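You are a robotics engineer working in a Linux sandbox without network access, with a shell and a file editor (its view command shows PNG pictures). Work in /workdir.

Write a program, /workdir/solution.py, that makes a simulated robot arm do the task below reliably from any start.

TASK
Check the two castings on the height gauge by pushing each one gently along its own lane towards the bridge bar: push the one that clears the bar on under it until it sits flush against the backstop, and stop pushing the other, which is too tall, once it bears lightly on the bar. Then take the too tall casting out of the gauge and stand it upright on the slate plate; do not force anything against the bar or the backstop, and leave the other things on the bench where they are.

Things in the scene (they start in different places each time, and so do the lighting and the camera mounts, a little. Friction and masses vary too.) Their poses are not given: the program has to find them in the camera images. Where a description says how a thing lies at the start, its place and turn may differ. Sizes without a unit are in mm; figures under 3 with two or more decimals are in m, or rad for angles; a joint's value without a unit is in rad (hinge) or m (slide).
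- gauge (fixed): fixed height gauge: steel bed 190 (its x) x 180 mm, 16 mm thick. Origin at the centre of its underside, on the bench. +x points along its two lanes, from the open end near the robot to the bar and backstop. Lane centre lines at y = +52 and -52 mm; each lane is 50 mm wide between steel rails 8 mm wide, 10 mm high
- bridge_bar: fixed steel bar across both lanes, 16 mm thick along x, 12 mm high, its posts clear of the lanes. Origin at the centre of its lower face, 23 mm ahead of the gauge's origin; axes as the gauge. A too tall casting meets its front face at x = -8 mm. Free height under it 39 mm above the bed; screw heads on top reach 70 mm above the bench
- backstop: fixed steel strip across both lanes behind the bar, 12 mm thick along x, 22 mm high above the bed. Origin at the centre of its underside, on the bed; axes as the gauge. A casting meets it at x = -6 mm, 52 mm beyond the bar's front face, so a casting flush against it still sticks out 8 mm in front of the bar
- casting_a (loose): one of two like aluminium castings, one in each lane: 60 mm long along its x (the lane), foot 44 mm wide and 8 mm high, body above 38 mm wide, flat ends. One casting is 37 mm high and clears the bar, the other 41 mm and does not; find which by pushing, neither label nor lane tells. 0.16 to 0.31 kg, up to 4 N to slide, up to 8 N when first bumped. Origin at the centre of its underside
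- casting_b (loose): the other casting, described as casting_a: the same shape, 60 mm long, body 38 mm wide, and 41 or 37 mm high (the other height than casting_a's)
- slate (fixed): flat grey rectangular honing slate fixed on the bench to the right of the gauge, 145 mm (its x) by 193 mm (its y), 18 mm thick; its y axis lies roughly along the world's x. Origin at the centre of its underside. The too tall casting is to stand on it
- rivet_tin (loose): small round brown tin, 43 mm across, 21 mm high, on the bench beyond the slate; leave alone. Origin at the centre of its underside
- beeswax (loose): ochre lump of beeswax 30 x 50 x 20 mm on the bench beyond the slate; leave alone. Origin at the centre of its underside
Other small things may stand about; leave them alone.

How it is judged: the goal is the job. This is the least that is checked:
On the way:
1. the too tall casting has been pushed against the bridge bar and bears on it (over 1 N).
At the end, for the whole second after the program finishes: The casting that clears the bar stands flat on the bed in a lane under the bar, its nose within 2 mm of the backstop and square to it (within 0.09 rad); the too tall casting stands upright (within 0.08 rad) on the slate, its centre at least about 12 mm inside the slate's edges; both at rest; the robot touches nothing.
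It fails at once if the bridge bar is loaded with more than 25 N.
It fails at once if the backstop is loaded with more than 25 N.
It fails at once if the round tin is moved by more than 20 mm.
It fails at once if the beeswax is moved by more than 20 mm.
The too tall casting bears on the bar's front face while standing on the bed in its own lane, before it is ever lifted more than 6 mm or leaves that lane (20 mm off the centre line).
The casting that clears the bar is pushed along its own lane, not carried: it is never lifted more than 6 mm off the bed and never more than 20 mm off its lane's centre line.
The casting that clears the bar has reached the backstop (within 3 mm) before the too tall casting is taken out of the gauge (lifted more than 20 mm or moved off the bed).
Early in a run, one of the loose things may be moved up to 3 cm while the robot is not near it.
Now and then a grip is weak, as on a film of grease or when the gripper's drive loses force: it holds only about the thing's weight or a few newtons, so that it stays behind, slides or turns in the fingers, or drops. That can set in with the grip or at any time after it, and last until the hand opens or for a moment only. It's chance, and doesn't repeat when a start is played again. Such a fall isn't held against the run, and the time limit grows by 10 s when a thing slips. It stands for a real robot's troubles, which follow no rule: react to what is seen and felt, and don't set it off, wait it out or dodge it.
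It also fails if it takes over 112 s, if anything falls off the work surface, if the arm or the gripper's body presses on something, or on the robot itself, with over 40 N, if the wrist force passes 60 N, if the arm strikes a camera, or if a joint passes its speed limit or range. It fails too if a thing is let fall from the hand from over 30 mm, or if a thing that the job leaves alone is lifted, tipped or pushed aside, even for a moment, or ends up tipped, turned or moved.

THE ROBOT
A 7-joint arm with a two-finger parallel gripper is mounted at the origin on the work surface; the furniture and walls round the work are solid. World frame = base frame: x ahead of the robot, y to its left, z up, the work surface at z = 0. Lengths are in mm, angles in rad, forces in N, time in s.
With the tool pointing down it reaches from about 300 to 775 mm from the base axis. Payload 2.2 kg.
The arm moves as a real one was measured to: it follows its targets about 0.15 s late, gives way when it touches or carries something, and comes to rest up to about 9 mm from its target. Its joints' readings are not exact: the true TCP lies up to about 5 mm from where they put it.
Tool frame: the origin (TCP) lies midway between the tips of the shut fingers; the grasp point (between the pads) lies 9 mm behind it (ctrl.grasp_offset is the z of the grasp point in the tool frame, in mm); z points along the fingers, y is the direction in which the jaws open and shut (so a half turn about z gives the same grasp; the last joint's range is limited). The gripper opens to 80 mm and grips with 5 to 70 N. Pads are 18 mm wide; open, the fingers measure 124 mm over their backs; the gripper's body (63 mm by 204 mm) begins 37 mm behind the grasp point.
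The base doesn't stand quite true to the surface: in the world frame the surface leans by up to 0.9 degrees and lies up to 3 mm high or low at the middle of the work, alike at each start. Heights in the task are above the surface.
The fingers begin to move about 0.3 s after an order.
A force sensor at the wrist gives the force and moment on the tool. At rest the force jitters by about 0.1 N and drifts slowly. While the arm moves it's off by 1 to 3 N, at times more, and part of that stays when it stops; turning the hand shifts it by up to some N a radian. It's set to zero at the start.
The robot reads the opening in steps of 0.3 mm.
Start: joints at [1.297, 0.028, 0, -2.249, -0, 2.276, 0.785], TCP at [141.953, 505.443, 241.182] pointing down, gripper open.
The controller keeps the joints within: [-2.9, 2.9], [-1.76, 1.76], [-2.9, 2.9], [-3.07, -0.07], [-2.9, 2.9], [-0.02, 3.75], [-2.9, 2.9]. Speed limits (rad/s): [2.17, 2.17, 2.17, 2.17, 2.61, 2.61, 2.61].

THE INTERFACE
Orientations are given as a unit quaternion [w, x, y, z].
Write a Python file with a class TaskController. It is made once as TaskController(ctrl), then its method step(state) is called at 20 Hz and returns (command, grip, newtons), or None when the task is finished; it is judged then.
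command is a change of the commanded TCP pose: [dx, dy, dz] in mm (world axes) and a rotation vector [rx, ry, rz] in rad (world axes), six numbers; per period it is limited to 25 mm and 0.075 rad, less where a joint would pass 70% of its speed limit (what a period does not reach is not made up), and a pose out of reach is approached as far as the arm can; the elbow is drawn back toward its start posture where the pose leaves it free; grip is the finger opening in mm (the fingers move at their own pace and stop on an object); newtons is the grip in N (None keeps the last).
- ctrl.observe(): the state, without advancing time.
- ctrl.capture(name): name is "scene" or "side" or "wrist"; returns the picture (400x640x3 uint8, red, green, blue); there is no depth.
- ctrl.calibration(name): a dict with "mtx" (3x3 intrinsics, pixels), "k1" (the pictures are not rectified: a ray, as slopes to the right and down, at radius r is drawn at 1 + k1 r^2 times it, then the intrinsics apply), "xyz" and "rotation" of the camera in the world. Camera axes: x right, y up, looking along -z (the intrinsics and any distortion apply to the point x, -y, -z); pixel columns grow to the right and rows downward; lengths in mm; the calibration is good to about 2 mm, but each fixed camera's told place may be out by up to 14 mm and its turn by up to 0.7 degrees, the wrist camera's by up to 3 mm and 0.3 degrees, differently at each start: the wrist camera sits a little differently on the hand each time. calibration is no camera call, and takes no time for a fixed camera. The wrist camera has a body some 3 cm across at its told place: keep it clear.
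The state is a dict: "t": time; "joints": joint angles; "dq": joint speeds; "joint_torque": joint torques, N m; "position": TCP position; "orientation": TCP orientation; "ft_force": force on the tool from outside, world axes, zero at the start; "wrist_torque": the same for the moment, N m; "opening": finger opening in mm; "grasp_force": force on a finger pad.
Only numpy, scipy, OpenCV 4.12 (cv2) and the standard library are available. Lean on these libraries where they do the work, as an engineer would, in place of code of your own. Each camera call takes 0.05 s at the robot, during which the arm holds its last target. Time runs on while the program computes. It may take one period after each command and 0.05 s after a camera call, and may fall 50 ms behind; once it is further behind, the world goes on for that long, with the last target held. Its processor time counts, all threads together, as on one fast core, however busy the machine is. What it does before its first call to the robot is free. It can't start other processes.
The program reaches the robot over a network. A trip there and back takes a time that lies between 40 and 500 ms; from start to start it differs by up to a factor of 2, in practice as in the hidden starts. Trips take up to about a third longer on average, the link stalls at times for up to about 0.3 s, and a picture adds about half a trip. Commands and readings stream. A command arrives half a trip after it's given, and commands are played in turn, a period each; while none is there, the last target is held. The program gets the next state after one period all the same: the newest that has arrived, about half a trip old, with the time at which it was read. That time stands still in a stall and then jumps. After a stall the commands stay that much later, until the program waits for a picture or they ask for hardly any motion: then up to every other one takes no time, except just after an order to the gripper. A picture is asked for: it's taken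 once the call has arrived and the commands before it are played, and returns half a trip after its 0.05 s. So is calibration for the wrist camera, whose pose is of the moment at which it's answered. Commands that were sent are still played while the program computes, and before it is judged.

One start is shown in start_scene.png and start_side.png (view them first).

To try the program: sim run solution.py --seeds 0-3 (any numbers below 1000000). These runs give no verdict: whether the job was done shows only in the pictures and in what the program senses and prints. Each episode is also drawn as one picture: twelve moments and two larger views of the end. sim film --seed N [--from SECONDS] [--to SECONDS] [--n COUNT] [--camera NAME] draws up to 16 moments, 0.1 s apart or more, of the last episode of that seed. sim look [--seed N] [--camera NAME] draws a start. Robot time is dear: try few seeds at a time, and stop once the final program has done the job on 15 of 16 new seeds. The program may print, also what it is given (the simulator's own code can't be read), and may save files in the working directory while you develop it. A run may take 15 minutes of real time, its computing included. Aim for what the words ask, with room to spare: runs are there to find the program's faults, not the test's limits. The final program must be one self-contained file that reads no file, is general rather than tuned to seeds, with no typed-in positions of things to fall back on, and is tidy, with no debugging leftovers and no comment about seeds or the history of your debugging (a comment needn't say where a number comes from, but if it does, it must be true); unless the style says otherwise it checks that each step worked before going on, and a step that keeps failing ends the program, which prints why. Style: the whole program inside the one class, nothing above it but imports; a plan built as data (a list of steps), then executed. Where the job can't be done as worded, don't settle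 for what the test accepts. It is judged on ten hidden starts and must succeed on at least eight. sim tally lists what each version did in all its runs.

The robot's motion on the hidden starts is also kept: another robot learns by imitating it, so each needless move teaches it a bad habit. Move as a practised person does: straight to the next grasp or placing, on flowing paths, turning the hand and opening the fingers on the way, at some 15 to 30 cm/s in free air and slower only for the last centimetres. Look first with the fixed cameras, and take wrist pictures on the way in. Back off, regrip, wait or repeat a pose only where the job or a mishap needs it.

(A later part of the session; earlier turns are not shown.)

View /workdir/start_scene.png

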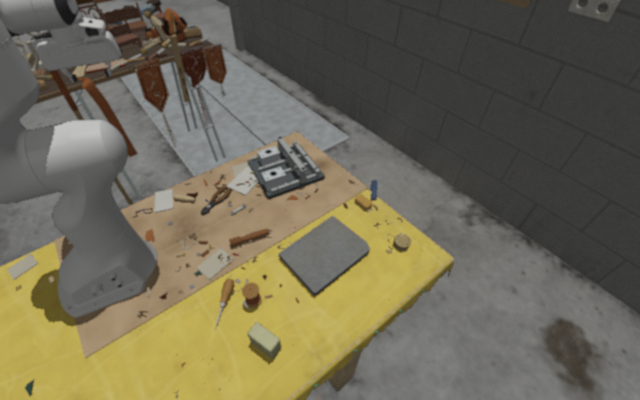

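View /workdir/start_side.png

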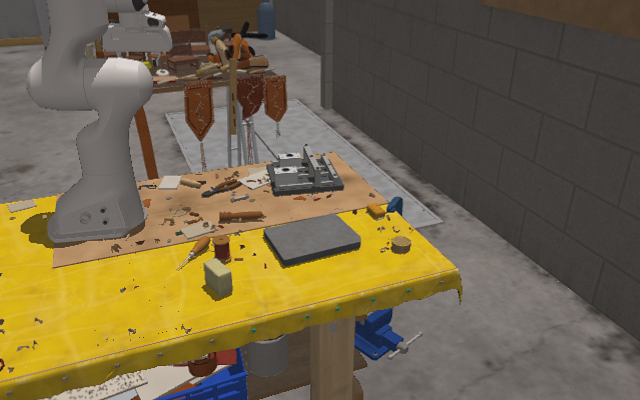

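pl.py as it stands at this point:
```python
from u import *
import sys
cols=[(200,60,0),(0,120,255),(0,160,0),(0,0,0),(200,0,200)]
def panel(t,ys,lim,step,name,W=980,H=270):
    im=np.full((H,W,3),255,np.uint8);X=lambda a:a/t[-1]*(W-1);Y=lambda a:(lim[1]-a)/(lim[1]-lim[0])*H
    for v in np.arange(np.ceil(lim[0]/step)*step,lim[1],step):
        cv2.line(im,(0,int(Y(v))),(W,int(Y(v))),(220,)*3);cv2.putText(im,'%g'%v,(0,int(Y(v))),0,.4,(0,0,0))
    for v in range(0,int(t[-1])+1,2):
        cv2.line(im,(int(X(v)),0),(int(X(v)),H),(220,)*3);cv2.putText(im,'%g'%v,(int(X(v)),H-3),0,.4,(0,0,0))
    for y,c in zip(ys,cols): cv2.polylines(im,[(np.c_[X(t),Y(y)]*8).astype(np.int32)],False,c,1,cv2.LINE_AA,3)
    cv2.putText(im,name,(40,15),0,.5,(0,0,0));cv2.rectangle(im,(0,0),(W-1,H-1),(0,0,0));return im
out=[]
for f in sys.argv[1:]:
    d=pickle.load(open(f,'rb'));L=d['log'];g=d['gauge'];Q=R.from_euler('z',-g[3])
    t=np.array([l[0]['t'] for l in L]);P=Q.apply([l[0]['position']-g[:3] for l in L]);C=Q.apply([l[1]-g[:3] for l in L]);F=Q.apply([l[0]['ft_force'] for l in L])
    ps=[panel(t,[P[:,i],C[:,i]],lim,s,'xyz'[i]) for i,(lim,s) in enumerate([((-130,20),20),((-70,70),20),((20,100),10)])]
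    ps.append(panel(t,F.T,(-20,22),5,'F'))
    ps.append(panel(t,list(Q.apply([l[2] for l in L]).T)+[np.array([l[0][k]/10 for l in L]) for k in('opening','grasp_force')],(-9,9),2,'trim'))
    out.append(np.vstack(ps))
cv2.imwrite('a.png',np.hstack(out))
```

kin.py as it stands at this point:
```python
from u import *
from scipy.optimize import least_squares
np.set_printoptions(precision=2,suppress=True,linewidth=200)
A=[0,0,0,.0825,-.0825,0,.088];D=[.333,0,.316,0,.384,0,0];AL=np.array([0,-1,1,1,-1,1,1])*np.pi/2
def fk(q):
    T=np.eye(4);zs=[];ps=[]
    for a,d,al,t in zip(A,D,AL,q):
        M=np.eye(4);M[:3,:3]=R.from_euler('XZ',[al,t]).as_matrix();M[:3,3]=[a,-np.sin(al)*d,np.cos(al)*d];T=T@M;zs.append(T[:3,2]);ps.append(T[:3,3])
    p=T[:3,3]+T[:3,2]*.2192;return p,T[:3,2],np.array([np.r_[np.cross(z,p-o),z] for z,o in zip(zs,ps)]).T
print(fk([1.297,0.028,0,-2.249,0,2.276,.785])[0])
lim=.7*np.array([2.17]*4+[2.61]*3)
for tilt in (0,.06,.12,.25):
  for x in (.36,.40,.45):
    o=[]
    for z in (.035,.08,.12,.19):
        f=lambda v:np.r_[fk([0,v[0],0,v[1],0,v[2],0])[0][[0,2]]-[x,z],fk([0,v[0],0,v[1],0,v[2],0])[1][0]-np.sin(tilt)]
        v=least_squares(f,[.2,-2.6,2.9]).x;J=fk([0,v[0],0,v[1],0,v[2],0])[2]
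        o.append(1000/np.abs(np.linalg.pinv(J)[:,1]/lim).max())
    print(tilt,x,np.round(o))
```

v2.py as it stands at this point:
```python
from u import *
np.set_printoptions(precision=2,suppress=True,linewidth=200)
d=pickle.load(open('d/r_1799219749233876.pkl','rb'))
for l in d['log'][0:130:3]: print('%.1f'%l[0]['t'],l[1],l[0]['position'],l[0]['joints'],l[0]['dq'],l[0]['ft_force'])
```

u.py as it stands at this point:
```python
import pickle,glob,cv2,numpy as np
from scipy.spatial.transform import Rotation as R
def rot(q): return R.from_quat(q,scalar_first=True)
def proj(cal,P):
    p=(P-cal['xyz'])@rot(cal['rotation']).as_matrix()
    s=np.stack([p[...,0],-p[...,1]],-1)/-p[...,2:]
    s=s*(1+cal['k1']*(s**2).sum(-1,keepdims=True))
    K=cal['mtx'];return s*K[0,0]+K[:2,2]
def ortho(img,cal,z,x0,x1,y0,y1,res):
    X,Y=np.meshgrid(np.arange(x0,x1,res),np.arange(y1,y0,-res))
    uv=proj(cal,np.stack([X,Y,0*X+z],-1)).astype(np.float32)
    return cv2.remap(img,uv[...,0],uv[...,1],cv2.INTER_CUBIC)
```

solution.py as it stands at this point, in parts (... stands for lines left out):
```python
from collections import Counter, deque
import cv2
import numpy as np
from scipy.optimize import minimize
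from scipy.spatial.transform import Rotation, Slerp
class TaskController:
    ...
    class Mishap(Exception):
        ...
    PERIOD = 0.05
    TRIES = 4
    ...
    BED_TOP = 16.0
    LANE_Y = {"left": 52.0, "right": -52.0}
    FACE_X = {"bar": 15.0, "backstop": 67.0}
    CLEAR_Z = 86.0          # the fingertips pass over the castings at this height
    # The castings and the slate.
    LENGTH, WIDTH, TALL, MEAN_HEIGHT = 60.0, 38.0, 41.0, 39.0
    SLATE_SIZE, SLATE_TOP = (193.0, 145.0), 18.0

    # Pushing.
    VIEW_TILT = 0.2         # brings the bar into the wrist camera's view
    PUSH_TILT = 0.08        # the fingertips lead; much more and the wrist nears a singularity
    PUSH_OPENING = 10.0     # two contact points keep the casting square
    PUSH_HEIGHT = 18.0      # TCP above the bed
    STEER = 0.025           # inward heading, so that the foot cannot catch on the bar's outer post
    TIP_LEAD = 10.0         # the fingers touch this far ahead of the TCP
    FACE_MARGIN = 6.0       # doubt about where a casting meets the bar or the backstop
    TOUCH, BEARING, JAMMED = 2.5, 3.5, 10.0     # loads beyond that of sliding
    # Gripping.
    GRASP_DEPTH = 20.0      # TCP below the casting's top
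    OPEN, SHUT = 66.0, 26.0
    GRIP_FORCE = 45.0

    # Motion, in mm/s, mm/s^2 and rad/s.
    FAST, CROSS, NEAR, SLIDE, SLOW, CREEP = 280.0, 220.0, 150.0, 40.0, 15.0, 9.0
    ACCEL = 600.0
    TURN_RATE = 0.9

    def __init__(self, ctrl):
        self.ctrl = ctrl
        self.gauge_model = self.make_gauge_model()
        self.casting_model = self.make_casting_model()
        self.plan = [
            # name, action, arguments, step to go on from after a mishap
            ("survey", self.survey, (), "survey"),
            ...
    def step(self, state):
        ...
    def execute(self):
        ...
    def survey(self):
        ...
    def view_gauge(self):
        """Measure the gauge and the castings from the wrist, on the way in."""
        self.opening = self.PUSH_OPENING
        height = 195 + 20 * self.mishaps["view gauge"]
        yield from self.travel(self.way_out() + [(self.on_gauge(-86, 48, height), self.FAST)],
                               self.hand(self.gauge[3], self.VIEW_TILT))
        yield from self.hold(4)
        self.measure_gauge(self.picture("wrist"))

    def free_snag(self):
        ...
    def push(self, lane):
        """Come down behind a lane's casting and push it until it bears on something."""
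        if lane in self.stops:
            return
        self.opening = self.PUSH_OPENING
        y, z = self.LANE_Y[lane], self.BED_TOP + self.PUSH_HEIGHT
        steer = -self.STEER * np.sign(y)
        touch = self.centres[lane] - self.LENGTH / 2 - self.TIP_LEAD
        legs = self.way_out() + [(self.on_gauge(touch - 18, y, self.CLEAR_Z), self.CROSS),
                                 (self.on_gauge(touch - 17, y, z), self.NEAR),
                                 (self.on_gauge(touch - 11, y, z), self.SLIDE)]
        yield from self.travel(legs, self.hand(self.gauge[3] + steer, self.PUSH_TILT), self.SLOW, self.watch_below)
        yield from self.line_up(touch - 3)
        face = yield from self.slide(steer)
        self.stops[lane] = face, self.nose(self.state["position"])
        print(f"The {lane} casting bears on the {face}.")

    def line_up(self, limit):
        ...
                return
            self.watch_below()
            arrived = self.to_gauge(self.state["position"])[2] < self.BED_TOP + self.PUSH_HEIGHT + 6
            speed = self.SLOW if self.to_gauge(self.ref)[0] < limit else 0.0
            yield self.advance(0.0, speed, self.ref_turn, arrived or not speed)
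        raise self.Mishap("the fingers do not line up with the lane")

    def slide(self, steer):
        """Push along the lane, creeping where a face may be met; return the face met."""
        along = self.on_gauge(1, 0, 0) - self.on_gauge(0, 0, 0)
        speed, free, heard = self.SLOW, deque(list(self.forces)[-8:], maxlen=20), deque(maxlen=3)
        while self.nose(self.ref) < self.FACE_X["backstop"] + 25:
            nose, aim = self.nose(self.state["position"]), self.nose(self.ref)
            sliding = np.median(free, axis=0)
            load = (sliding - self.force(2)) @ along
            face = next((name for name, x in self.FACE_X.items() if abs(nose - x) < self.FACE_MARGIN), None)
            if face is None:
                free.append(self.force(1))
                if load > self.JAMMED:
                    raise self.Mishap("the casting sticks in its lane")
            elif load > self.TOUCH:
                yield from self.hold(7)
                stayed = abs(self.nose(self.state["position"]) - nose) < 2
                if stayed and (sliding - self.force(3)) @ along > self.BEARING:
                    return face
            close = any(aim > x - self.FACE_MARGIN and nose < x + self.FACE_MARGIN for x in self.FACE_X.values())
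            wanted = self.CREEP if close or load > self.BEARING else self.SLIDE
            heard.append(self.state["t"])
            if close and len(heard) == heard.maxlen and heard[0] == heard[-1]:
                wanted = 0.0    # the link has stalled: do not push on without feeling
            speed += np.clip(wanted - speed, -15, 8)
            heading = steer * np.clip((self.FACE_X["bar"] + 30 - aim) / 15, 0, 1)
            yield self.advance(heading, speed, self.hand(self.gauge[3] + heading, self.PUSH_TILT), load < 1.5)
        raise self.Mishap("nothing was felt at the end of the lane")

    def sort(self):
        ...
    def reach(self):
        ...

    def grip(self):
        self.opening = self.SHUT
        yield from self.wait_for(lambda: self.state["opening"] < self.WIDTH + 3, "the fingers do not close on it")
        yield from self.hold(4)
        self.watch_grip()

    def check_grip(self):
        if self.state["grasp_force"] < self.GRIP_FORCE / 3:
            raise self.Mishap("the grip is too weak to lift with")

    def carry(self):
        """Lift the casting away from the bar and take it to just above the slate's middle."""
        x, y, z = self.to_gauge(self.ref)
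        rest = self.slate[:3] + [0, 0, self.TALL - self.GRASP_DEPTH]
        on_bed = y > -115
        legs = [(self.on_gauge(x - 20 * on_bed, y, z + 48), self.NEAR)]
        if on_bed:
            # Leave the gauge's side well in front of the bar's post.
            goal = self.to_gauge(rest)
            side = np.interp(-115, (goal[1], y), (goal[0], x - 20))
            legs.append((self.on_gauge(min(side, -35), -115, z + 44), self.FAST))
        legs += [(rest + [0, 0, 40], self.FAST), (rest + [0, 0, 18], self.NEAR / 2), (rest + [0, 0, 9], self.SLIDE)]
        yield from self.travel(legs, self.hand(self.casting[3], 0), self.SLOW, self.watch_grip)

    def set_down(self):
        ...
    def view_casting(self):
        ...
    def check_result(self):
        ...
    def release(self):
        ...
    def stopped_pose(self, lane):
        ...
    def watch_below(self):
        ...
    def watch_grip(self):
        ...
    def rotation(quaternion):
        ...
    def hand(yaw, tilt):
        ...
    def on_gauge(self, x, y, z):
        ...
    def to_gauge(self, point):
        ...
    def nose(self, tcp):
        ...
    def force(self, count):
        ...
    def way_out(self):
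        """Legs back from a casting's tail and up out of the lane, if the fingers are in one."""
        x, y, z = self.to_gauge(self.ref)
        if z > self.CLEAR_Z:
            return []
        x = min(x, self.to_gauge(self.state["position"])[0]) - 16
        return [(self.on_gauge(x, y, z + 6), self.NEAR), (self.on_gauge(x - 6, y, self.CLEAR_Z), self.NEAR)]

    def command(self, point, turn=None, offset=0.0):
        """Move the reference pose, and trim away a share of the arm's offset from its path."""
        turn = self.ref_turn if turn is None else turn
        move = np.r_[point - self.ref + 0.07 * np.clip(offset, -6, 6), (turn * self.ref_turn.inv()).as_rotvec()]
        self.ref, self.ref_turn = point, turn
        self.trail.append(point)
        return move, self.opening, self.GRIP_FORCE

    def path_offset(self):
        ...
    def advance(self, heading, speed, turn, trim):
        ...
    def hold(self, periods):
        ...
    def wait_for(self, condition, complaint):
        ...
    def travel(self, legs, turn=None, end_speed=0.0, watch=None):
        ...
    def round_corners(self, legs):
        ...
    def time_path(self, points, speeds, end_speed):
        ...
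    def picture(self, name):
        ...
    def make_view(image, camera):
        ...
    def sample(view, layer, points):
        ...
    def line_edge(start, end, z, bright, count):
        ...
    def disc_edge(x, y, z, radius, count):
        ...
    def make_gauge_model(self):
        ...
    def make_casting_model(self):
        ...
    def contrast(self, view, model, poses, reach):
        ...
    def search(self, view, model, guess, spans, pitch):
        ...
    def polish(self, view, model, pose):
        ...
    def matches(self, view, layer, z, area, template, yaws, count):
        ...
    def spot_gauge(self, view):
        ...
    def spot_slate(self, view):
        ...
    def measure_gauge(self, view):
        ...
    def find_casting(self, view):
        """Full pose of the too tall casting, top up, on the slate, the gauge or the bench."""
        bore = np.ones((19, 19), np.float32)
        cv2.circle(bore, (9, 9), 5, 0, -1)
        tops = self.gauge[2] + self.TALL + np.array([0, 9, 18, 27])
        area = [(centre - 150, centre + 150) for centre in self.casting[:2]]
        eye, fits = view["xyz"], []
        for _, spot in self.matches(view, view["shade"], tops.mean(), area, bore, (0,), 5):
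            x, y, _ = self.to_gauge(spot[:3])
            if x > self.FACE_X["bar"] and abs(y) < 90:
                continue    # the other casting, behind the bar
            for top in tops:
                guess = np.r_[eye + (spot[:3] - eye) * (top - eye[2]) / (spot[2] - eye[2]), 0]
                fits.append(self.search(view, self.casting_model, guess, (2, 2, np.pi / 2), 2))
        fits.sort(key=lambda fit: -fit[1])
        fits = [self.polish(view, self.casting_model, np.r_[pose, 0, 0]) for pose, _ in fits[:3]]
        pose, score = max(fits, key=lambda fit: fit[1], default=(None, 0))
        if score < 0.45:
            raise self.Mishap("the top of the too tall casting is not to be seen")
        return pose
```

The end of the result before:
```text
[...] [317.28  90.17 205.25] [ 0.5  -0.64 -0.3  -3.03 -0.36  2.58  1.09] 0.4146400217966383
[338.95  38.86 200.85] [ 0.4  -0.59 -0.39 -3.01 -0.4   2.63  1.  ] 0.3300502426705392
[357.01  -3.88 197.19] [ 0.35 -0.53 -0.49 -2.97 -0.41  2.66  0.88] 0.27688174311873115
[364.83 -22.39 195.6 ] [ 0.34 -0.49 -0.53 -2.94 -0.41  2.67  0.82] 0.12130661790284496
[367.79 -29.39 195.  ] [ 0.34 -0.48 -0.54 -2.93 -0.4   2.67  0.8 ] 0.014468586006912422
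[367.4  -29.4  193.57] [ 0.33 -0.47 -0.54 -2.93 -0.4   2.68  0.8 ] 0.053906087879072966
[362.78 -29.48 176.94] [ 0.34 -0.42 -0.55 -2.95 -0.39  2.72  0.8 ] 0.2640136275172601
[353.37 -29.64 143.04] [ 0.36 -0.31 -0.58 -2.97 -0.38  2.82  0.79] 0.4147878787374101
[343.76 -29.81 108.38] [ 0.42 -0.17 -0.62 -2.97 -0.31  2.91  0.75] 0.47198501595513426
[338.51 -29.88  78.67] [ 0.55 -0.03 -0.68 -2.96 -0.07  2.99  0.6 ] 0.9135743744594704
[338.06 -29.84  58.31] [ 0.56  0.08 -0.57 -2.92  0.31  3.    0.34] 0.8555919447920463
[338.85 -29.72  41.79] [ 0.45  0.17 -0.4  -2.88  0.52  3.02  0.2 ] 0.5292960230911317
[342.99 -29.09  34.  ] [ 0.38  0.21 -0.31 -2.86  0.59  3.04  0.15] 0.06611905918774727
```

```bash
cd /workdir; cat > ed.py <<'E'
s=open('solution.py').read()
def rep(a,b):
    global s
    assert s.count(a)==1,a
    s=s.replace(a,b)
def between(a,b,new):
    global s
    i=s.index(a);j=s.index(b,i);s=s[:i]+new+s[j:]
def save(): open('solution.py','w').write(s)
E
python3 - <<'E'
from ed import *
rep("VIEW_TILT = 0.2         #","VIEW_TILT = 0.12        #")
rep("# the fingertips lead; much more and the wrist nears a singularity","# the fingertips lead, so that they touch low on the casting")
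between('        height = 195 + 20','        yield from self.hold(4)','''        viewpoint = self.on_gauge(-70, 48, 195 + 20 * self.mishaps["view gauge"])
        legs = self.way_out() + [(viewpoint, self.FAST)]
        middle = (self.ref + viewpoint) / 2
        if len(legs) == 1 and np.hypot(*middle[:2]) < self.ELBOW_ROOM:
            middle[:2] *= self.ELBOW_ROOM / np.hypot(*middle[:2])
            legs.insert(0, (middle, self.FAST))
        yield from self.travel(legs, self.hand(self.gauge[3], self.VIEW_TILT))
''')
rep("    TURN_RATE = 0.9\n","    TURN_RATE = 0.9\n    ELBOW_ROOM = 370.0      # passing nearer to the base folds the elbow almost to its limit\n")
between('        legs = self.way_out() + [(self.on_gauge(touch - 18','    def slide(','''        # Low down and close to the base the wrist is nearly singular: come down upright, and slower there.
        bottom = self.on_gauge(touch - 17, y, z)
        pace = np.interp(np.hypot(*bottom[:2]), (340, 430), (0.55, 1))
        legs = self.way_out() + [(self.on_gauge(touch - 17, y, self.CLEAR_Z), self.CROSS * max(pace, 0.75)),
                                 (bottom, self.NEAR * pace), (self.on_gauge(touch - 12, y, z), self.SLIDE)]
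        yield from self.travel(legs, self.hand(self.gauge[3] + steer, 0), self.SLOW, self.watch_below)
        yield from self.line_up(touch - 3, steer)
        face = yield from self.slide(steer)
        self.stops[lane] = face, self.nose(self.state["position"])
        print(f"The {lane} casting bears on the {face}.")

    def line_up(self, limit, steer):
        """Close in, no further than gauge x = limit, until the fingertips are tilted and run true."""
        landed = self.state["t"] + 0.6
        for period in range(1, 100):
            tilt = self.PUSH_TILT * min(period / 10, 1)
            _, aside, below = self.to_gauge(self.ref) - self.to_gauge(self.state["position"])
            speed = self.SLOW if self.to_gauge(self.ref)[0] < limit else 0.0
            yield self.advance(0.0, speed, self.hand(self.gauge[3] + steer, tilt),
                               below > -6 or self.state["t"] > landed)
            self.watch_below()
            if tilt == self.PUSH_TILT and abs(aside) < 2 and abs(below) < 4:
                return
        raise self.Mishap("the fingers do not line up with the lane")

''')
rep("0.07 * np.clip(offset, -6, 6)","0.07 * np.clip(offset, -12, 12)")
rep("z + 6), self.NEAR)","z + 10), self.NEAR)")
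between("    def check_grip(","    def carry(",'''    def check_grip(self):
        if self.state["grasp_force"] < self.GRIP_FORCE / 3:
            raise self.Mishap("the grip is too weak to lift with")

''')
rep('''        yield from self.travel(legs, self.hand(self.casting[3], 0), self.SLOW, self.watch_grip)
''','''        start, start_turn = self.ref, self.ref_turn
        for command in self.travel(legs, self.hand(self.casting[3], 0), self.SLOW, self.watch_grip):
            lifting = np.linalg.norm(self.ref - start) < 35
            yield command
            if lifting and self.state["grasp_force"] < self.GRIP_FORCE / 3:
                yield from self.travel([(start, self.NEAR / 2)], start_turn)
                raise self.Mishap("the grip gave way as the lift began")
''')
save()
E
mv d/r_* d/old; cat solution.py tail.py > dev.py; sim run dev.py --seeds 9-14
```

```text
seed 9: ran (25.49 s, 0.26 s of it while the program computed)
  peaks (forces smoothed over 0.04 s; joint_speed as a share of its limit): {'wrist_N': 10.48, 'joint_speed': 0.37}
  printed:
    gauge [467.56 -65.01  -0.12   0.08] [ 13.56 -11.01  -0.12   0.01] {'left': (-38.9, 51.2), 'right': (-60.0, 55.9)} [0.6, 0.74, 0.67]
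    The left casting bears on the backstop.
    The right casting bears on the bar.
    {'left': 67.4, 'right': 12.8}
    found [ 364.32 -325.24   59.43    0.07    0.     -0.  ] slate [ 371.56 -327.01   17.88    0.  ] [0.73, 0.71, 0.73]
    Done: one casting is against the backstop, the too tall one stands on the slate.
    /workdir/d/r_1799219895596520.pkl
seed 10: ran (26.13 s, 0.28 s of it while the program computed)
  peaks (forces smoothed over 0.04 s; joint_speed as a share of its limit): {'wrist_N': 10.14, 'joint_speed': 0.27}
  printed:
    gauge [494.39 -26.58  -2.12  -0.11] [-4.61 -9.58 -2.12  0.02] {'right': (-48.2, 51.4), 'left': (-45.0, 57.7)} [0.55, 0.78, 0.73]
    The left casting bears on the bar.
    The right casting bears on the backstop.
    {'left': 16.5, 'right': 66.2}
    found [ 384.55 -281.71   59.5    -0.11   -0.02   -0.01] slate [ 387.39 -286.58   15.88   -0.1 ] [0.65, 0.65, 0.65]
    Done: one casting is against the backstop, the too tall one stands on the slate.
    /workdir/d/r_1799219895894744.pkl
seed 11: ran (26.46 s, 0.25 s of it while the program computed)
  peaks (forces smoothed over 0.04 s; joint_speed as a share of its limit): {'wrist_N': 7.55, 'joint_speed': 0.28}
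  printed:
    gauge [518.52 -54.21  -0.34  -0.14] [20.75 13.79 -0.34  0.02] {'left': (-55.6, 51.0), 'right': (-31.6, 56.6)} [0.6, 0.83, 0.81]
    The left casting bears on the backstop.
    The right casting bears on the bar.
    {'left': 70.5, 'right': 15.6}
    found [ 413.19 -342.7    60.38   -0.15   -0.04    0.01] slate [ 420.75 -346.21   17.66    0.  ] [0.76, 0.76, 0.76]
    Done: one casting is against the backstop, the too tall one stands on the slate.
    /workdir/d/r_1799219898134986.pkl
seed 12: ran (24.64 s, 0.24 s of it while the program computed)
  peaks (forces smoothed over 0.04 s; joint_speed as a share of its limit): {'wrist_N': 10.69, 'joint_speed': 0.29}
  printed:
    gauge [483.64 -36.79   0.37  -0.1 ] [ 8.87 12.21  0.37  0.03] {'left': (-49.7, 58.3), 'right': (-33.3, 53.4)} [0.69, 0.87, 0.79]
    The left casting bears on the bar.
    The right casting bears on the backstop.
    {'left': 14.8, 'right': 64.7}
    found [ 376.57 -353.1    63.31   -0.1    -0.04   -0.  ] slate [ 376.87 -358.79   18.37    0.  ] [0.74, 0.74, 0.74]
    Done: one casting is against the backstop, the too tall one stands on the slate.
    /workdir/d/r_1799219894693627.pkl
seed 13: ran (25.62 s, 0.23 s of it while the program computed)
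  peaks (forces smoothed over 0.04 s; joint_speed as a share of its limit): {'wrist_N': 10.04, 'joint_speed': 0.28}
  printed:
    gauge [498.82 -36.13  -0.25  -0.08] [10.93 -0.13 -0.25  0.02] {'left': (-57.9, 58.1), 'right': (-33.0, 52.5)} [0.58, 0.71, 0.76]
    The left casting bears on the bar.
    The right casting bears on the backstop.
    {'left': 15.1, 'right': 65.1}
    found [ 378.74 -342.47   63.65   -0.07   -0.04   -0.01] slate [ 378.93 -346.13   17.75    0.  ] [0.65, 0.65, 0.65]
    Done: one casting is against the backstop, the too tall one stands on the slate.
    /workdir/d/r_1799219911455471.pkl
seed 14: ran (25.35 s, 0.27 s of it while the program computed)
  peaks (forces smoothed over 0.04 s; joint_speed as a share of its limit): {'wrist_N': 8.76, 'joint_speed': 0.27}
  printed:
    gauge [542.79 -31.62  -1.05   0.1 ] [ 11.01 -12.62  -1.05   0.03] {'left': (-41.4, 51.0), 'right': (-46.8, 56.2)} [0.57, 0.61, 0.72]
    The left casting bears on the backstop.
    The right casting bears on the bar.
    {'left': 68.7, 'right': 14.1}
    found [ 436.68 -311.63   57.93    0.09    0.      0.  ] slate [ 445.01 -313.62   16.95   -0.1 ] [0.66, 0.67, 0.67]
    Done: one casting is against the backstop, the too tall one stands on the slate.
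    /workdir/d/r_1799219911552991.pkl
seed 9 drawn, picture: /workdir/pics/film_26_9.png
seed 10 drawn, picture: /workdir/pics/film_26_10.png
seed 11 drawn, picture: /workdir/pics/film_26_11.png
seed 12 drawn, picture: /workdir/pics/film_26_12.png
seed 13 drawn, picture: /workdir/pics/film_26_13.png
seed 14 drawn, picture: /workdir/pics/film_26_14.png
6 run
```

```bash
cd /workdir; python3 pl.py d/r_1799219898134986.pkl d/r_1799219895894744.pkl; sim film --seed 11 --from 6 --to 17 --n 16 --camera wrist
```

View /workdir/a.png

View /workdir/pics/part_3_11.png

```text
picture: /workdir/pics/part_3_11.png
```

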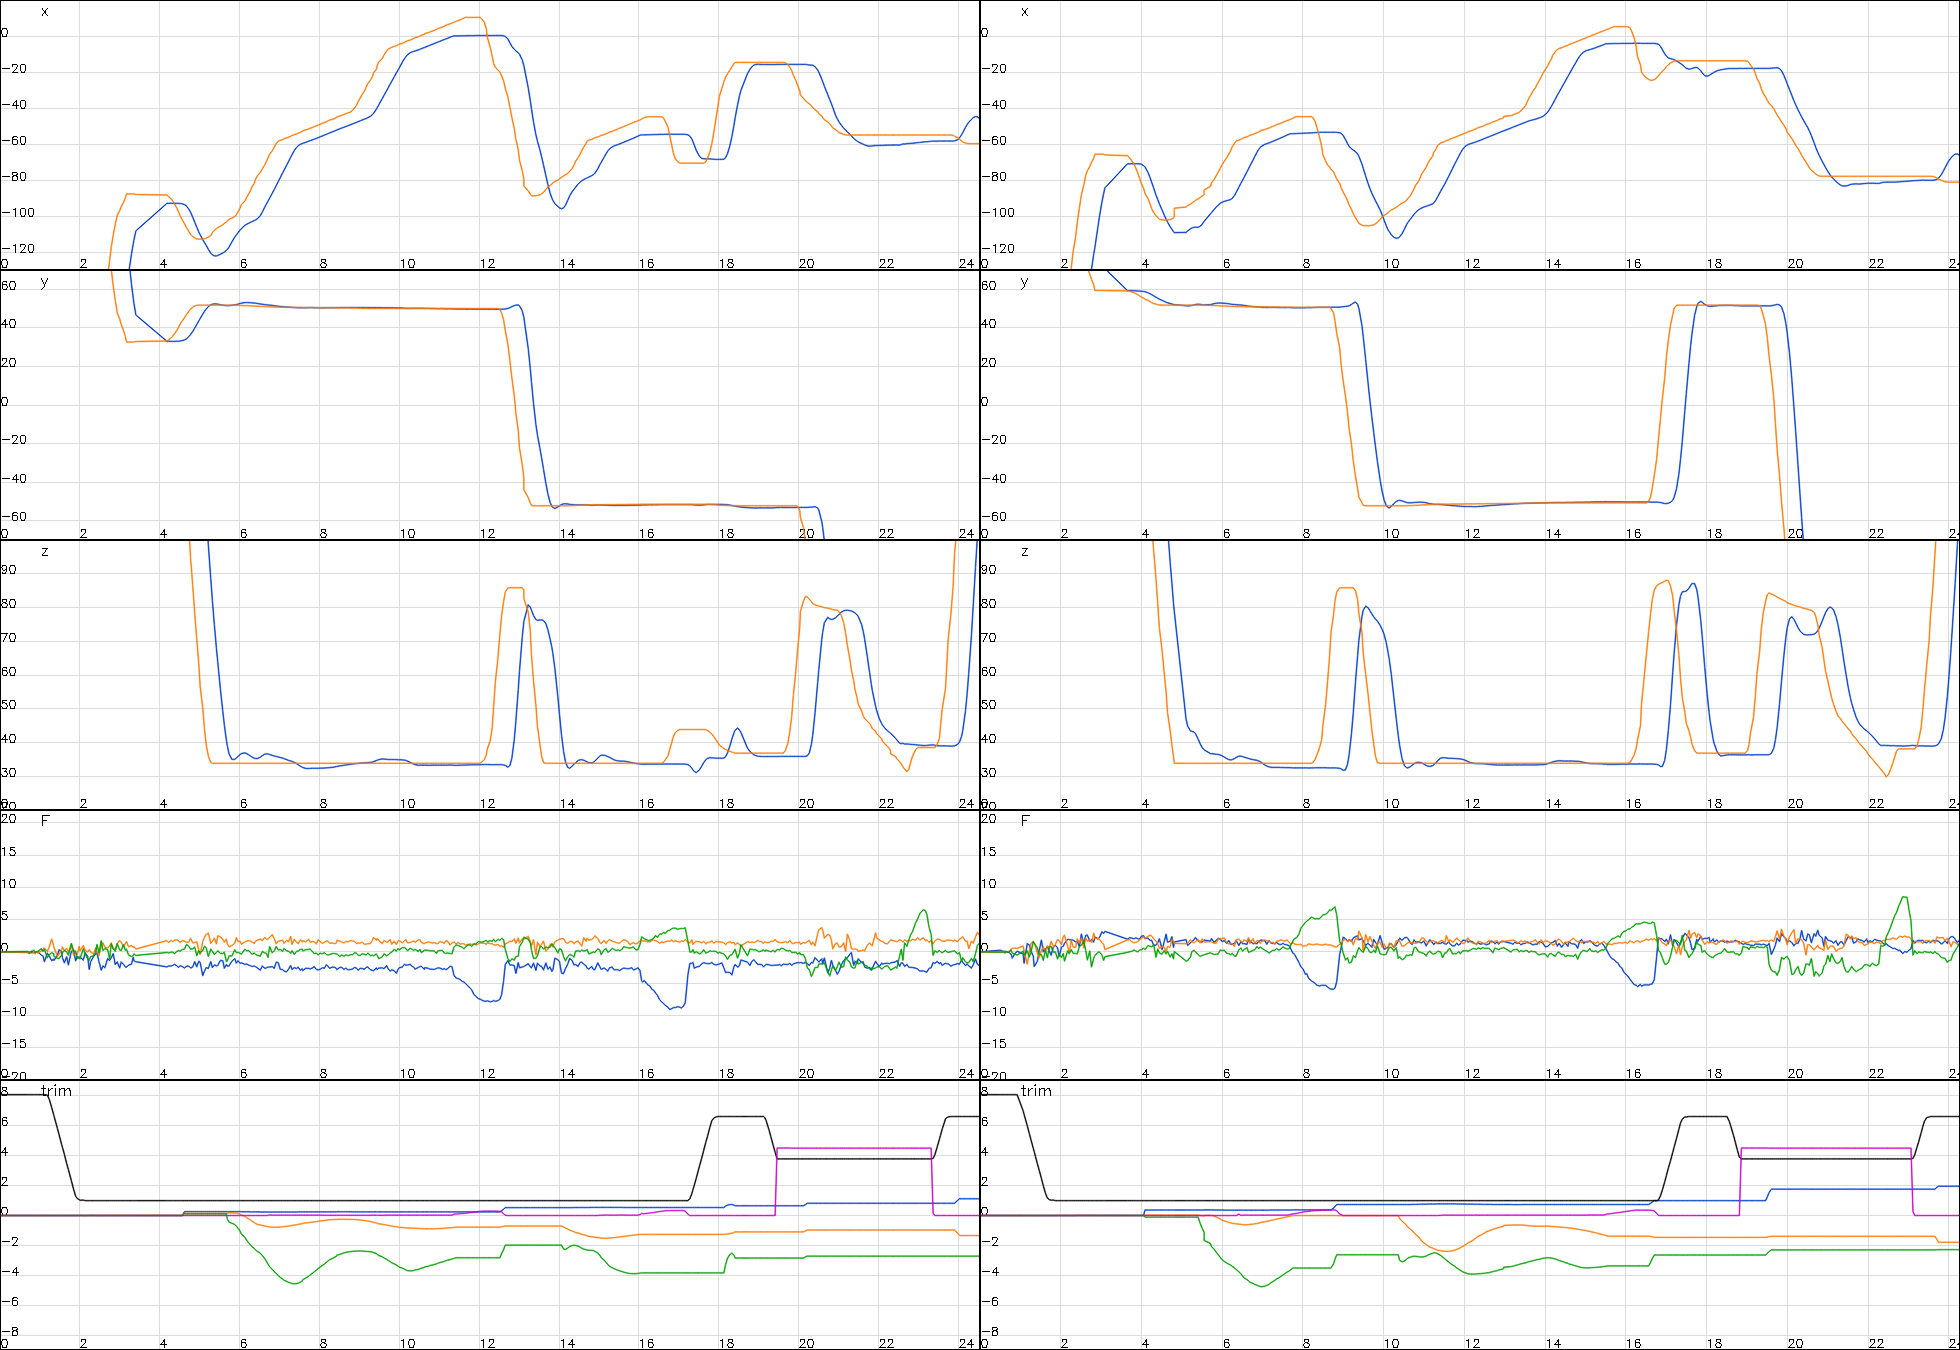

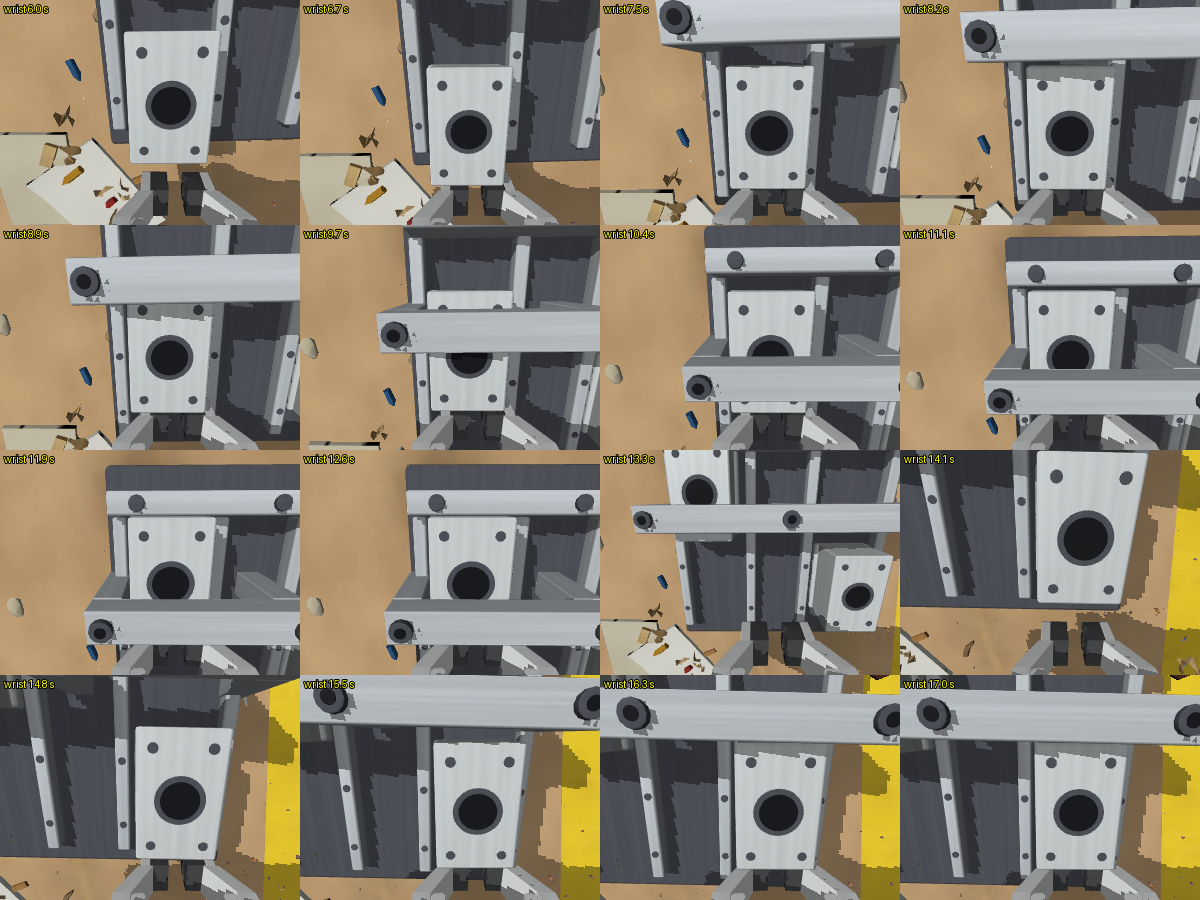

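```bash
cd /workdir; cat > v2.py <<'E'
import io,contextlib
with contextlib.redirect_stdout(io.StringIO()): from kin import *
for f in sorted(glob.glob('d/r_*')):
    d=pickle.load(open(f,'rb'))
    for n,s,v in d['pics'][1:2]:
        nxt=[l[0] for l in d['log'] if l[0]['t']>s['t']+.01][0]
        print(s['t'],1000*(fk(s['joints'])[2]@s['dq'])[:3],nxt['t'],nxt['position']-s['position'], min(l[0]['joints'][3] for l in d['log']))
E
python3 v2.py
cat > inj.py <<'E'

_C=TaskController
class TaskController(_C):
    """test only: opens the fingers once, part-way through the first carry"""
    def carry(s):
        first=not hasattr(s,'_d'); s._d=1
        at=[15,19,22,25,28,31][int(abs(s.gauge[0])*1000)%6]-6
        if first: print('drop order at',at)
        for i,c in enumerate(super().carry()):
            if first and at<=i<at+3: c=(c[0],46.,c[2])
            yield c
E
cat solution.py tail.py inj.py > dev2.py; mv d/r_* d/old; sim run dev2.py --seeds 15-20
```

```text
3.7 [-0.63 11.03 -1.74] 3.8167 [0.03 0.82 0.13] -2.827846111965633
3.5333 [ 0.16 -4.47 -1.49] 3.65 [ 0.03 -0.21  0.06] -2.8915717575192685
3.5 [-0.57  6.66  1.16] 3.6417 [-0.04  0.97  0.2 ] -2.7542363753846018
4.05 [-0.11 -1.45  0.21] 4.1667 [ 0.   -0.23  0.02] -2.797532364167671
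3.3667 [-1.    6.41  0.74] 3.4833 [0.03 0.84 0.23] -2.79863647614739
3.5167 [-0.84  9.09  1.14] 3.6583 [-0.01  1.12  0.21] -2.736143639635999
seed 15: ran (28.3 s, 0.52 s of it while the program computed)
  peaks (forces smoothed over 0.04 s; joint_speed as a share of its limit): {'wrist_N': 10.44, 'joint_speed': 0.28}
  printed:
    gauge [515.6    1.23   0.67  -0.15] [ 8.71 14.23  0.67  0.02] {'right': (-46.6, 56.3), 'left': (-43.1, 54.0)} [0.65, 0.74, 0.78]
    The left casting bears on the backstop.
    The right casting bears on the bar.
    {'left': 67.1, 'right': 13.2}
    drop order at 22
    20.9 s, carry: the casting is not between the fingers
    23.0 s, view casting: the top of the too tall casting is not to be seen
    24.3 s, view casting: the top of the too tall casting is not to be seen
    25.5 s, view casting: the top of the too tall casting is not to be seen
    26.8 s, view casting: the top of the too tall casting is not to be seen
    Giving up: 'view casting' failed 4 times.
    /workdir/d/r_1799219983594272.pkl
seed 16: ran (30.98 s, 0.42 s of it while the program computed)
  peaks (forces smoothed over 0.04 s; joint_speed as a share of its limit): {'wrist_N': 10.36, 'joint_speed': 0.28}
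  printed:
    gauge [480.29 -58.01  -0.14  -0.05] [ 2.18 -0.01 -0.14  0.02] {'left': (-41.9, 56.6), 'right': (-59.7, 52.8)} [0.62, 0.81, 0.61]
    The left casting bears on the bar.
    The right casting bears on the backstop.
    {'left': 17.1, 'right': 67.0}
    drop order at 19
    20.7 s, carry: the casting is not between the fingers
    found [ 399.07 -208.08   36.32    0.07    0.05   -0.05] slate [ 388.18 -326.01   17.86    0.  ] [0.53, 0.53, 0.53]
    23.1 s, check result: the casting does not stand on the slate yet
    found [ 388.95 -322.28   60.36    0.07    0.     -0.  ] slate [ 388.18 -326.01   17.86    0.  ] [0.7, 0.7, 0.7]
    Done: one casting is against the backstop, the too tall one stands on the slate.
    /workdir/d/r_1799219979918016.pkl
seed 17: ran (23.47 s, 0.34 s of it while the program computed)
  peaks (forces smoothed over 0.04 s; joint_speed as a share of its limit): {'wrist_N': 12.69, 'joint_speed': 0.28}
  printed:
    gauge [477.81  -6.8    1.85  -0.05] [ 3.81 -8.8   1.85  0.02] {'right': (-38.2, 56.3), 'left': (-53.5, 53.8)} [0.64, 0.78, 0.73]
    The left casting bears on the backstop.
    The right casting bears on the bar.
    {'left': 65.3, 'right': 11.3}
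    drop order at 25
    found [ 385.7  -293.35   58.35    0.      0.03    0.  ] slate [ 393.81 -260.8    19.85    0.  ] [0.81, 0.81, 0.81]
    Done: one casting is against the backstop, the too tall one stands on the slate.
    /workdir/d/r_1799219976805668.pkl
seed 18: ran (29.62 s, 0.33 s of it while the program computed)
  peaks (forces smoothed over 0.04 s; joint_speed as a share of its limit): {'wrist_N': 14.78, 'joint_speed': 0.26}
  printed:
    gauge [535.52  21.64   0.03  -0.13] [-0.14  7.64  0.03  0.03] {'right': (-46.0, 60.7), 'left': (-31.1, 55.4)} [0.58, 0.58, 0.79]
    The left casting bears on the backstop.
    The right casting bears on the bar.
    {'left': 68.6, 'right': 14.7}
    drop order at 25
    20.1 s, set down: the casting is not between the fingers
    found [ 457.39 -319.4    62.7    -0.12   -0.04   -0.07] slate [ 459.86 -274.36   18.03    0.  ] [0.49, 0.49, 0.49]
    22.1 s, check result: the casting does not stand on the slate yet
    found [ 460.15 -271.21   62.14   -0.12   -0.03   -0.02] slate [ 459.86 -274.36   18.03    0.  ] [0.67, 0.67, 0.67]
    Done: one casting is against the backstop, the too tall one stands on the slate.
    /workdir/d/r_1799219980295234.pkl
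seed 19: ran (23.65 s, 0.28 s of it while the program computed)
  peaks (forces smoothed over 0.04 s; joint_speed as a share of its limit): {'wrist_N': 17.0, 'joint_speed': 0.29}
  printed:
    gauge [525.86  31.24  -2.29  -0.14] [23.75  3.24 -2.29  0.02] {'left': (-51.2, 54.9), 'right': (-51.2, 58.1)} [0.55, 0.81, 0.82]
    The left casting bears on the backstop.
    The right casting bears on the bar.
    {'left': 66.8, 'right': 13.2}
    drop order at 22
    20.2 s, carry: the casting is not between the fingers
    found [ 434.43 -257.53   56.36   -0.15    0.01   -0.  ] slate [ 435.75 -284.76   15.71    0.  ] [0.68, 0.68, 0.68]
    Done: one casting is against the backstop, the too tall one stands on the slate.
    /workdir/d/r_1799219994215352.pkl
seed 20: ran (29.66 s, 0.33 s of it while the program computed)
  peaks (forces smoothed over 0.04 s; joint_speed as a share of its limit): {'wrist_N': 7.55, 'joint_speed': 0.23}
  printed:
    gauge [552.56  37.79   0.12  -0.  ] [ 3.78 11.79  0.12  0.03] {'left': (-47.8, 54.4), 'right': (-39.5, 56.7)} [0.54, 0.81, 0.77]
    The left casting bears on the backstop.
    The right casting bears on the bar.
    {'left': 68.0, 'right': 13.5}
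    drop order at 13
    19.3 s, carry: the casting is not between the fingers
    found [ 459.87 -135.6    40.81   -0.12    0.     -0.02] slate [ 431.78 -256.21   18.12    0.  ] [0.67, 0.68, 0.68]
    21.3 s, check result: the casting does not stand on the slate yet
    found [ 430.79 -255.05   56.34   -0.14    0.04   -0.01] slate [ 431.78 -256.21   18.12    0.  ] [0.76, 0.76, 0.76]
    Done: one casting is against the backstop, the too tall one stands on the slate.
    /workdir/d/r_1799219999913615.pkl
seed 15 drawn, picture: /workdir/pics/film_32_15.png
seed 16 drawn, picture: /workdir/pics/film_32_16.png
seed 17 drawn, picture: /workdir/pics/film_32_17.png
seed 18 drawn, picture: /workdir/pics/film_32_18.png
seed 19 drawn, picture: /workdir/pics/film_32_19.png
seed 20 drawn, picture: /workdir/pics/film_32_20.png
6 run
```

```bash
cd /workdir; cat > v2.py <<'E'
from u import *
o=[]
for f,ks in [('3594272',(2,3,5)),('79918016',(2,)),('80295234',(2,)),('99913615',(2,))]:
    d=pickle.load(open(glob.glob('d/r_*%s.pkl'%f)[0],'rb'))
    o+=[d['pics'][k][2]['image'] for k in ks]
cv2.imwrite('a.png',np.vstack([np.hstack(o[:3]),np.hstack(o[3:])])[...,::-1])
E
python3 v2.py
```

View /workdir/a.png

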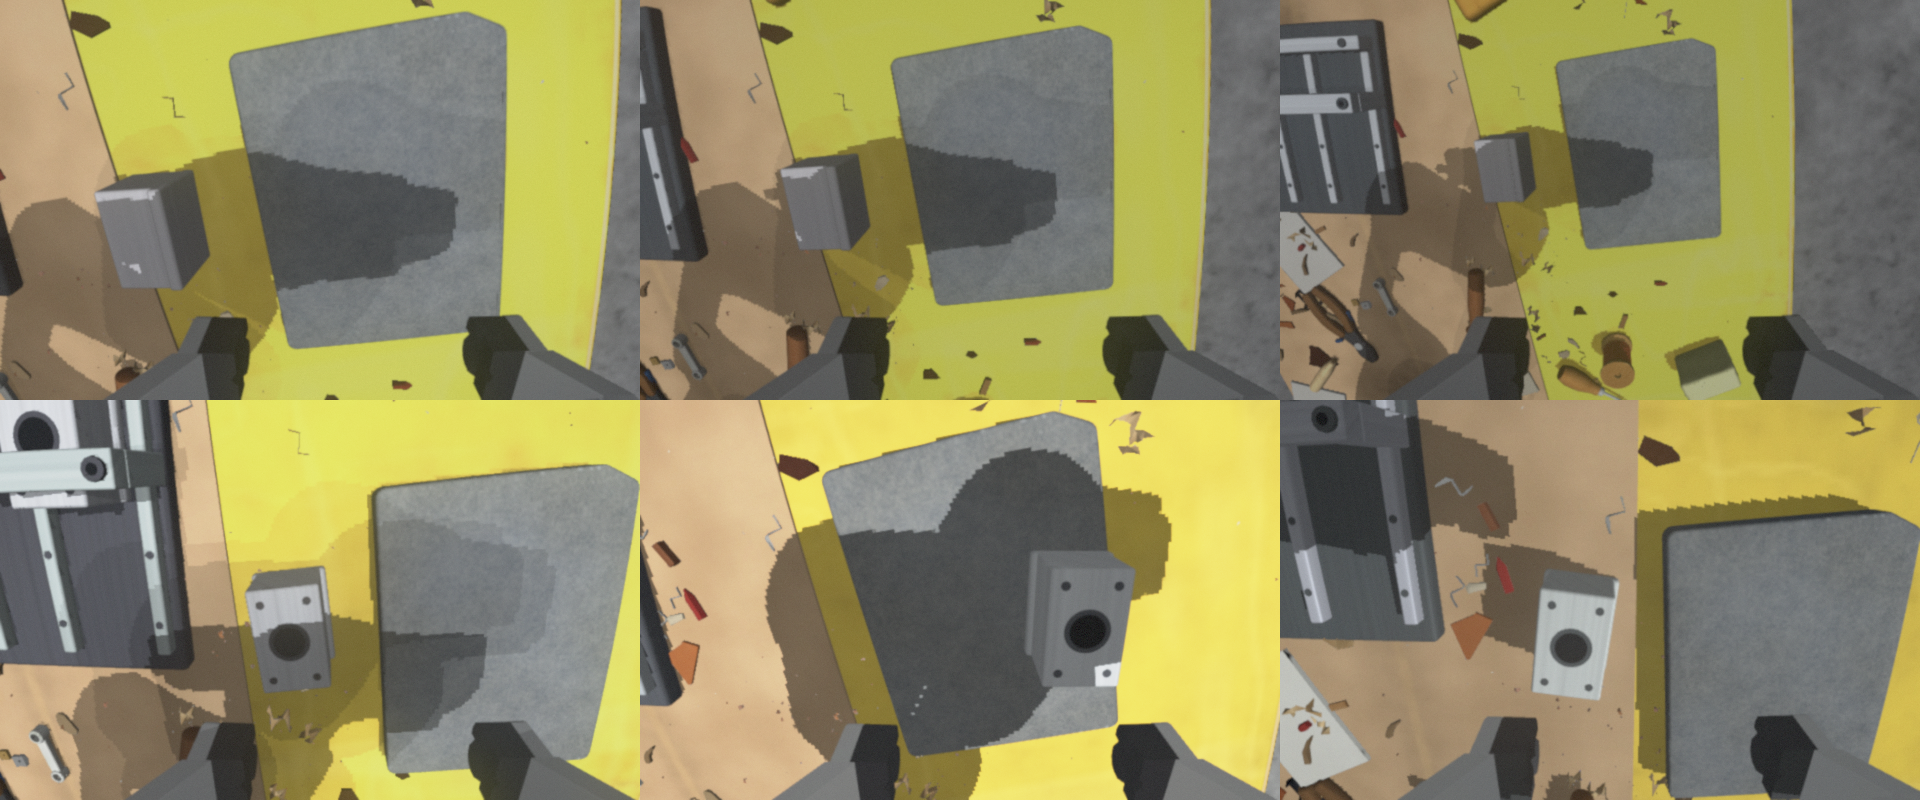

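```bash
cd /workdir; python3 - <<'E'
from ed import *
rep("TIP_LEAD = 10.0         #","TIP_LEAD = 9.5          #")
rep('''        yield from self.hold(4)
        self.measure_gauge''','''        yield from self.hold(5)
        self.measure_gauge''')
rep("if abs(nose - x) < self.FACE_MARGIN), None)","if abs(nose - x) < 1.5 * self.FACE_MARGIN), None)")
rep('''            close = any(aim > x - self.FACE_MARGIN and nose < x + self.FACE_MARGIN for x in self.FACE_X.values())
''','''            close = (aim > bar - self.FACE_MARGIN and nose < bar + self.FACE_MARGIN
                     or aim > backstop - self.FACE_MARGIN)
''')
rep('''        while self.nose(self.ref) < self.FACE_X["backstop"] + 25:''','''        bar, backstop = self.FACE_X["bar"], self.FACE_X["backstop"]
        while self.nose(self.ref) < backstop + 25:''')
rep('''np.clip((self.FACE_X["bar"] + 30 - aim)''','''np.clip((bar + 30 - aim)''')
rep("area = [(centre - 150, centre + 150) for","area = [(centre - 190, centre + 190) for")
save()
E
cat > v2.py <<'E'
from u import *
from solution import TaskController as TC
np.set_printoptions(precision=2,suppress=True)
class T(TC):
    def polish(s,v,m,p):
        r=super().polish(v,m,p); s.sc.append(round(r[1],2)); return r
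for f in sorted(glob.glob('d/r_*')):
    d=pickle.load(open(f,'rb'))
    for n,s,v in d['pics'][2:]:
        c=T(None);c.sc=[];c.gauge=d['gauge'];c.casting=np.r_[s['position'],0,0,0]
        try: r=c.find_casting(c.make_view(v['image'],v))
        except c.Mishap: r=None
        print(f[-12:],r,c.sc)
E
python3 v2.py
cat > inj.py <<'E'

_C=TaskController
class TaskController(_C):
    """test only: provokes one fault of each kind"""
    def push(s,lane):
        s.STEER=-0.07 if not s.mishaps['sort'] else _B.STEER
        yield from super().push(lane)
    def carry(s):
        first=not hasattr(s,'_d'); s._d=1
        for i,c in enumerate(super().carry()):
            if first and i==2: s.state=dict(s.state); s._w=1
            yield c
            if first and i==2: s.state=dict(s.state,grasp_force=5.)
E
cat solution.py tail.py inj.py > dev2.py; mv d/r_* d/old; sim run dev2.py --seeds 7-9
```

```text
76805668.pkl [ 385.89 -293.26   58.74    0.      0.03    0.  ] [np.float64(0.81), np.float64(0.81), np.float64(0.81)]
79918016.pkl [ 398.71 -208.01   35.53    0.07    0.07   -0.01] [np.float64(0.53), np.float64(0.53), np.float64(0.53)]
79918016.pkl [ 388.97 -322.28   60.35    0.07    0.      0.  ] [np.float64(0.7), np.float64(0.7), np.float64(0.7)]
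80295234.pkl [ 457.36 -319.39   62.67   -0.13   -0.04   -0.07] [np.float64(0.49), np.float64(0.49), np.float64(0.49)]
80295234.pkl [ 460.73 -271.21   63.32   -0.12   -0.04   -0.01] [np.float64(0.67), np.float64(0.67), np.float64(0.67)]
83594272.pkl None [np.float64(0.2), np.float64(0.2), np.float64(0.21)]
83594272.pkl None [np.float64(0.18), np.float64(0.17), np.float64(0.17)]
83594272.pkl None [np.float64(0.18), np.float64(0.18), np.float64(0.17)]
83594272.pkl None [np.float64(0.14), np.float64(0.15), np.float64(0.14)]
94215352.pkl [ 434.47 -257.54   56.5    -0.15    0.01    0.  ] [np.float64(0.68), np.float64(0.68), np.float64(0.68)]
99913615.pkl [ 459.89 -135.61   40.87   -0.12    0.01   -0.03] [np.float64(0.68), np.float64(0.68), np.float64(0.68)]
99913615.pkl [ 430.97 -255.01   56.75   -0.14    0.03   -0.01] [np.float64(0.76), np.float64(0.76), np.float64(0.76)]
seed 7: ran (38.51 s, 0.38 s of it while the program computed)
  peaks (forces smoothed over 0.04 s; joint_speed as a share of its limit): {'wrist_N': 9.78, 'joint_speed': 0.28}
  printed:
    gauge [505.21 -34.93  -0.03  -0.08] [12.32  2.07 -0.03  0.05] {'left': (-51.0, 57.6), 'right': (-36.2, 55.0)} [0.64, 0.86, 0.79]
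    The left casting bears on the bar.
    The right casting bears on the bar.
    {'left': 15.2, 'right': 14.9}
    13.0 s, sort: both castings stopped at the bar
    The right casting bears on the backstop.
    {'left': 15.2, 'right': 65.1}
    27.5 s, carry: the grip gave way as the lift began
    found [493.12  19.11  58.1   -0.08  -0.03  -0.  ] slate [ 390.32 -356.93   17.97    0.1 ] [0.68, 0.68, 0.71]
    29.5 s, check result: the casting does not stand on the slate yet
    found [ 393.32 -351.76   62.83   -0.09   -0.05    0.04] slate [ 390.32 -356.93   17.97    0.1 ] [0.63, 0.64, 0.63]
    Done: one casting is against the backstop, the too tall one stands on the slate.
    /workdir/d/r_1799220081045813.pkl
seed 8: ran (38.67 s, 0.39 s of it while the program computed)
  peaks (forces smoothed over 0.04 s; joint_speed as a share of its limit): {'wrist_N': 11.17, 'joint_speed': 0.26}
  printed:
    gauge [534.57  23.76  -1.26   0.08] [-2.32 11.76 -1.26  0.01] {'right': (-57.7, 56.8), 'left': (-34.2, 55.0)} [0.68, 0.66, 0.86]
    The left casting bears on the bar.
    The right casting bears on the bar.
    {'left': 18.4, 'right': 13.3}
    13.1 s, sort: both castings stopped at the bar
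    The left casting bears on the backstop.
    {'right': 13.3, 'left': 68.5}
    27.9 s, carry: the grip gave way as the lift began
    found [517.44 -32.31  57.2    0.04  -0.04   0.  ] slate [ 423.68 -296.24   16.74   -0.1 ] [0.71, 0.69, 0.71]
    30.1 s, check result: the casting does not stand on the slate yet
    found [ 426.94 -293.49   59.19    0.06   -0.01   -0.02] slate [ 423.68 -296.24   16.74   -0.1 ] [0.77, 0.77, 0.77]
    Done: one casting is against the backstop, the too tall one stands on the slate.
    /workdir/d/r_1799220083201042.pkl
seed 9: ran (37.52 s, 0.36 s of it while the program computed)
  peaks (forces smoothed over 0.04 s; joint_speed as a share of its limit): {'wrist_N': 11.97, 'joint_speed': 0.38}
  printed:
    gauge [467.36 -64.69  -0.1    0.08] [ 13.36 -10.69  -0.1    0.01] {'right': (-60.2, 55.5), 'left': (-38.8, 52.5)} [0.61, 0.67, 0.74]
    The left casting bears on the bar.
    The right casting bears on the bar.
    {'left': 17.5, 'right': 11.4}
    13.0 s, sort: both castings stopped at the bar
    The left casting bears on the backstop.
    {'right': 11.4, 'left': 67.1}
    27.5 s, carry: the grip gave way as the lift began
    found [ 450.91 -116.93   60.51    0.06   -0.06   -0.02] slate [ 371.36 -326.69   17.9     0.  ] [0.61, 0.61, 0.61]
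    29.4 s, check result: the casting does not stand on the slate yet
    found [ 369.49 -323.38   57.98    0.05    0.01   -0.02] slate [ 371.36 -326.69   17.9     0.  ] [0.74, 0.74, 0.73]
    Done: one casting is against the backstop, the too tall one stands on the slate.
    /workdir/d/r_1799220081884803.pkl
seed 7 drawn, picture: /workdir/pics/film_35_7.png
seed 8 drawn, picture: /workdir/pics/film_35_8.png
seed 9 drawn, picture: /workdir/pics/film_35_9.png
3 run
```

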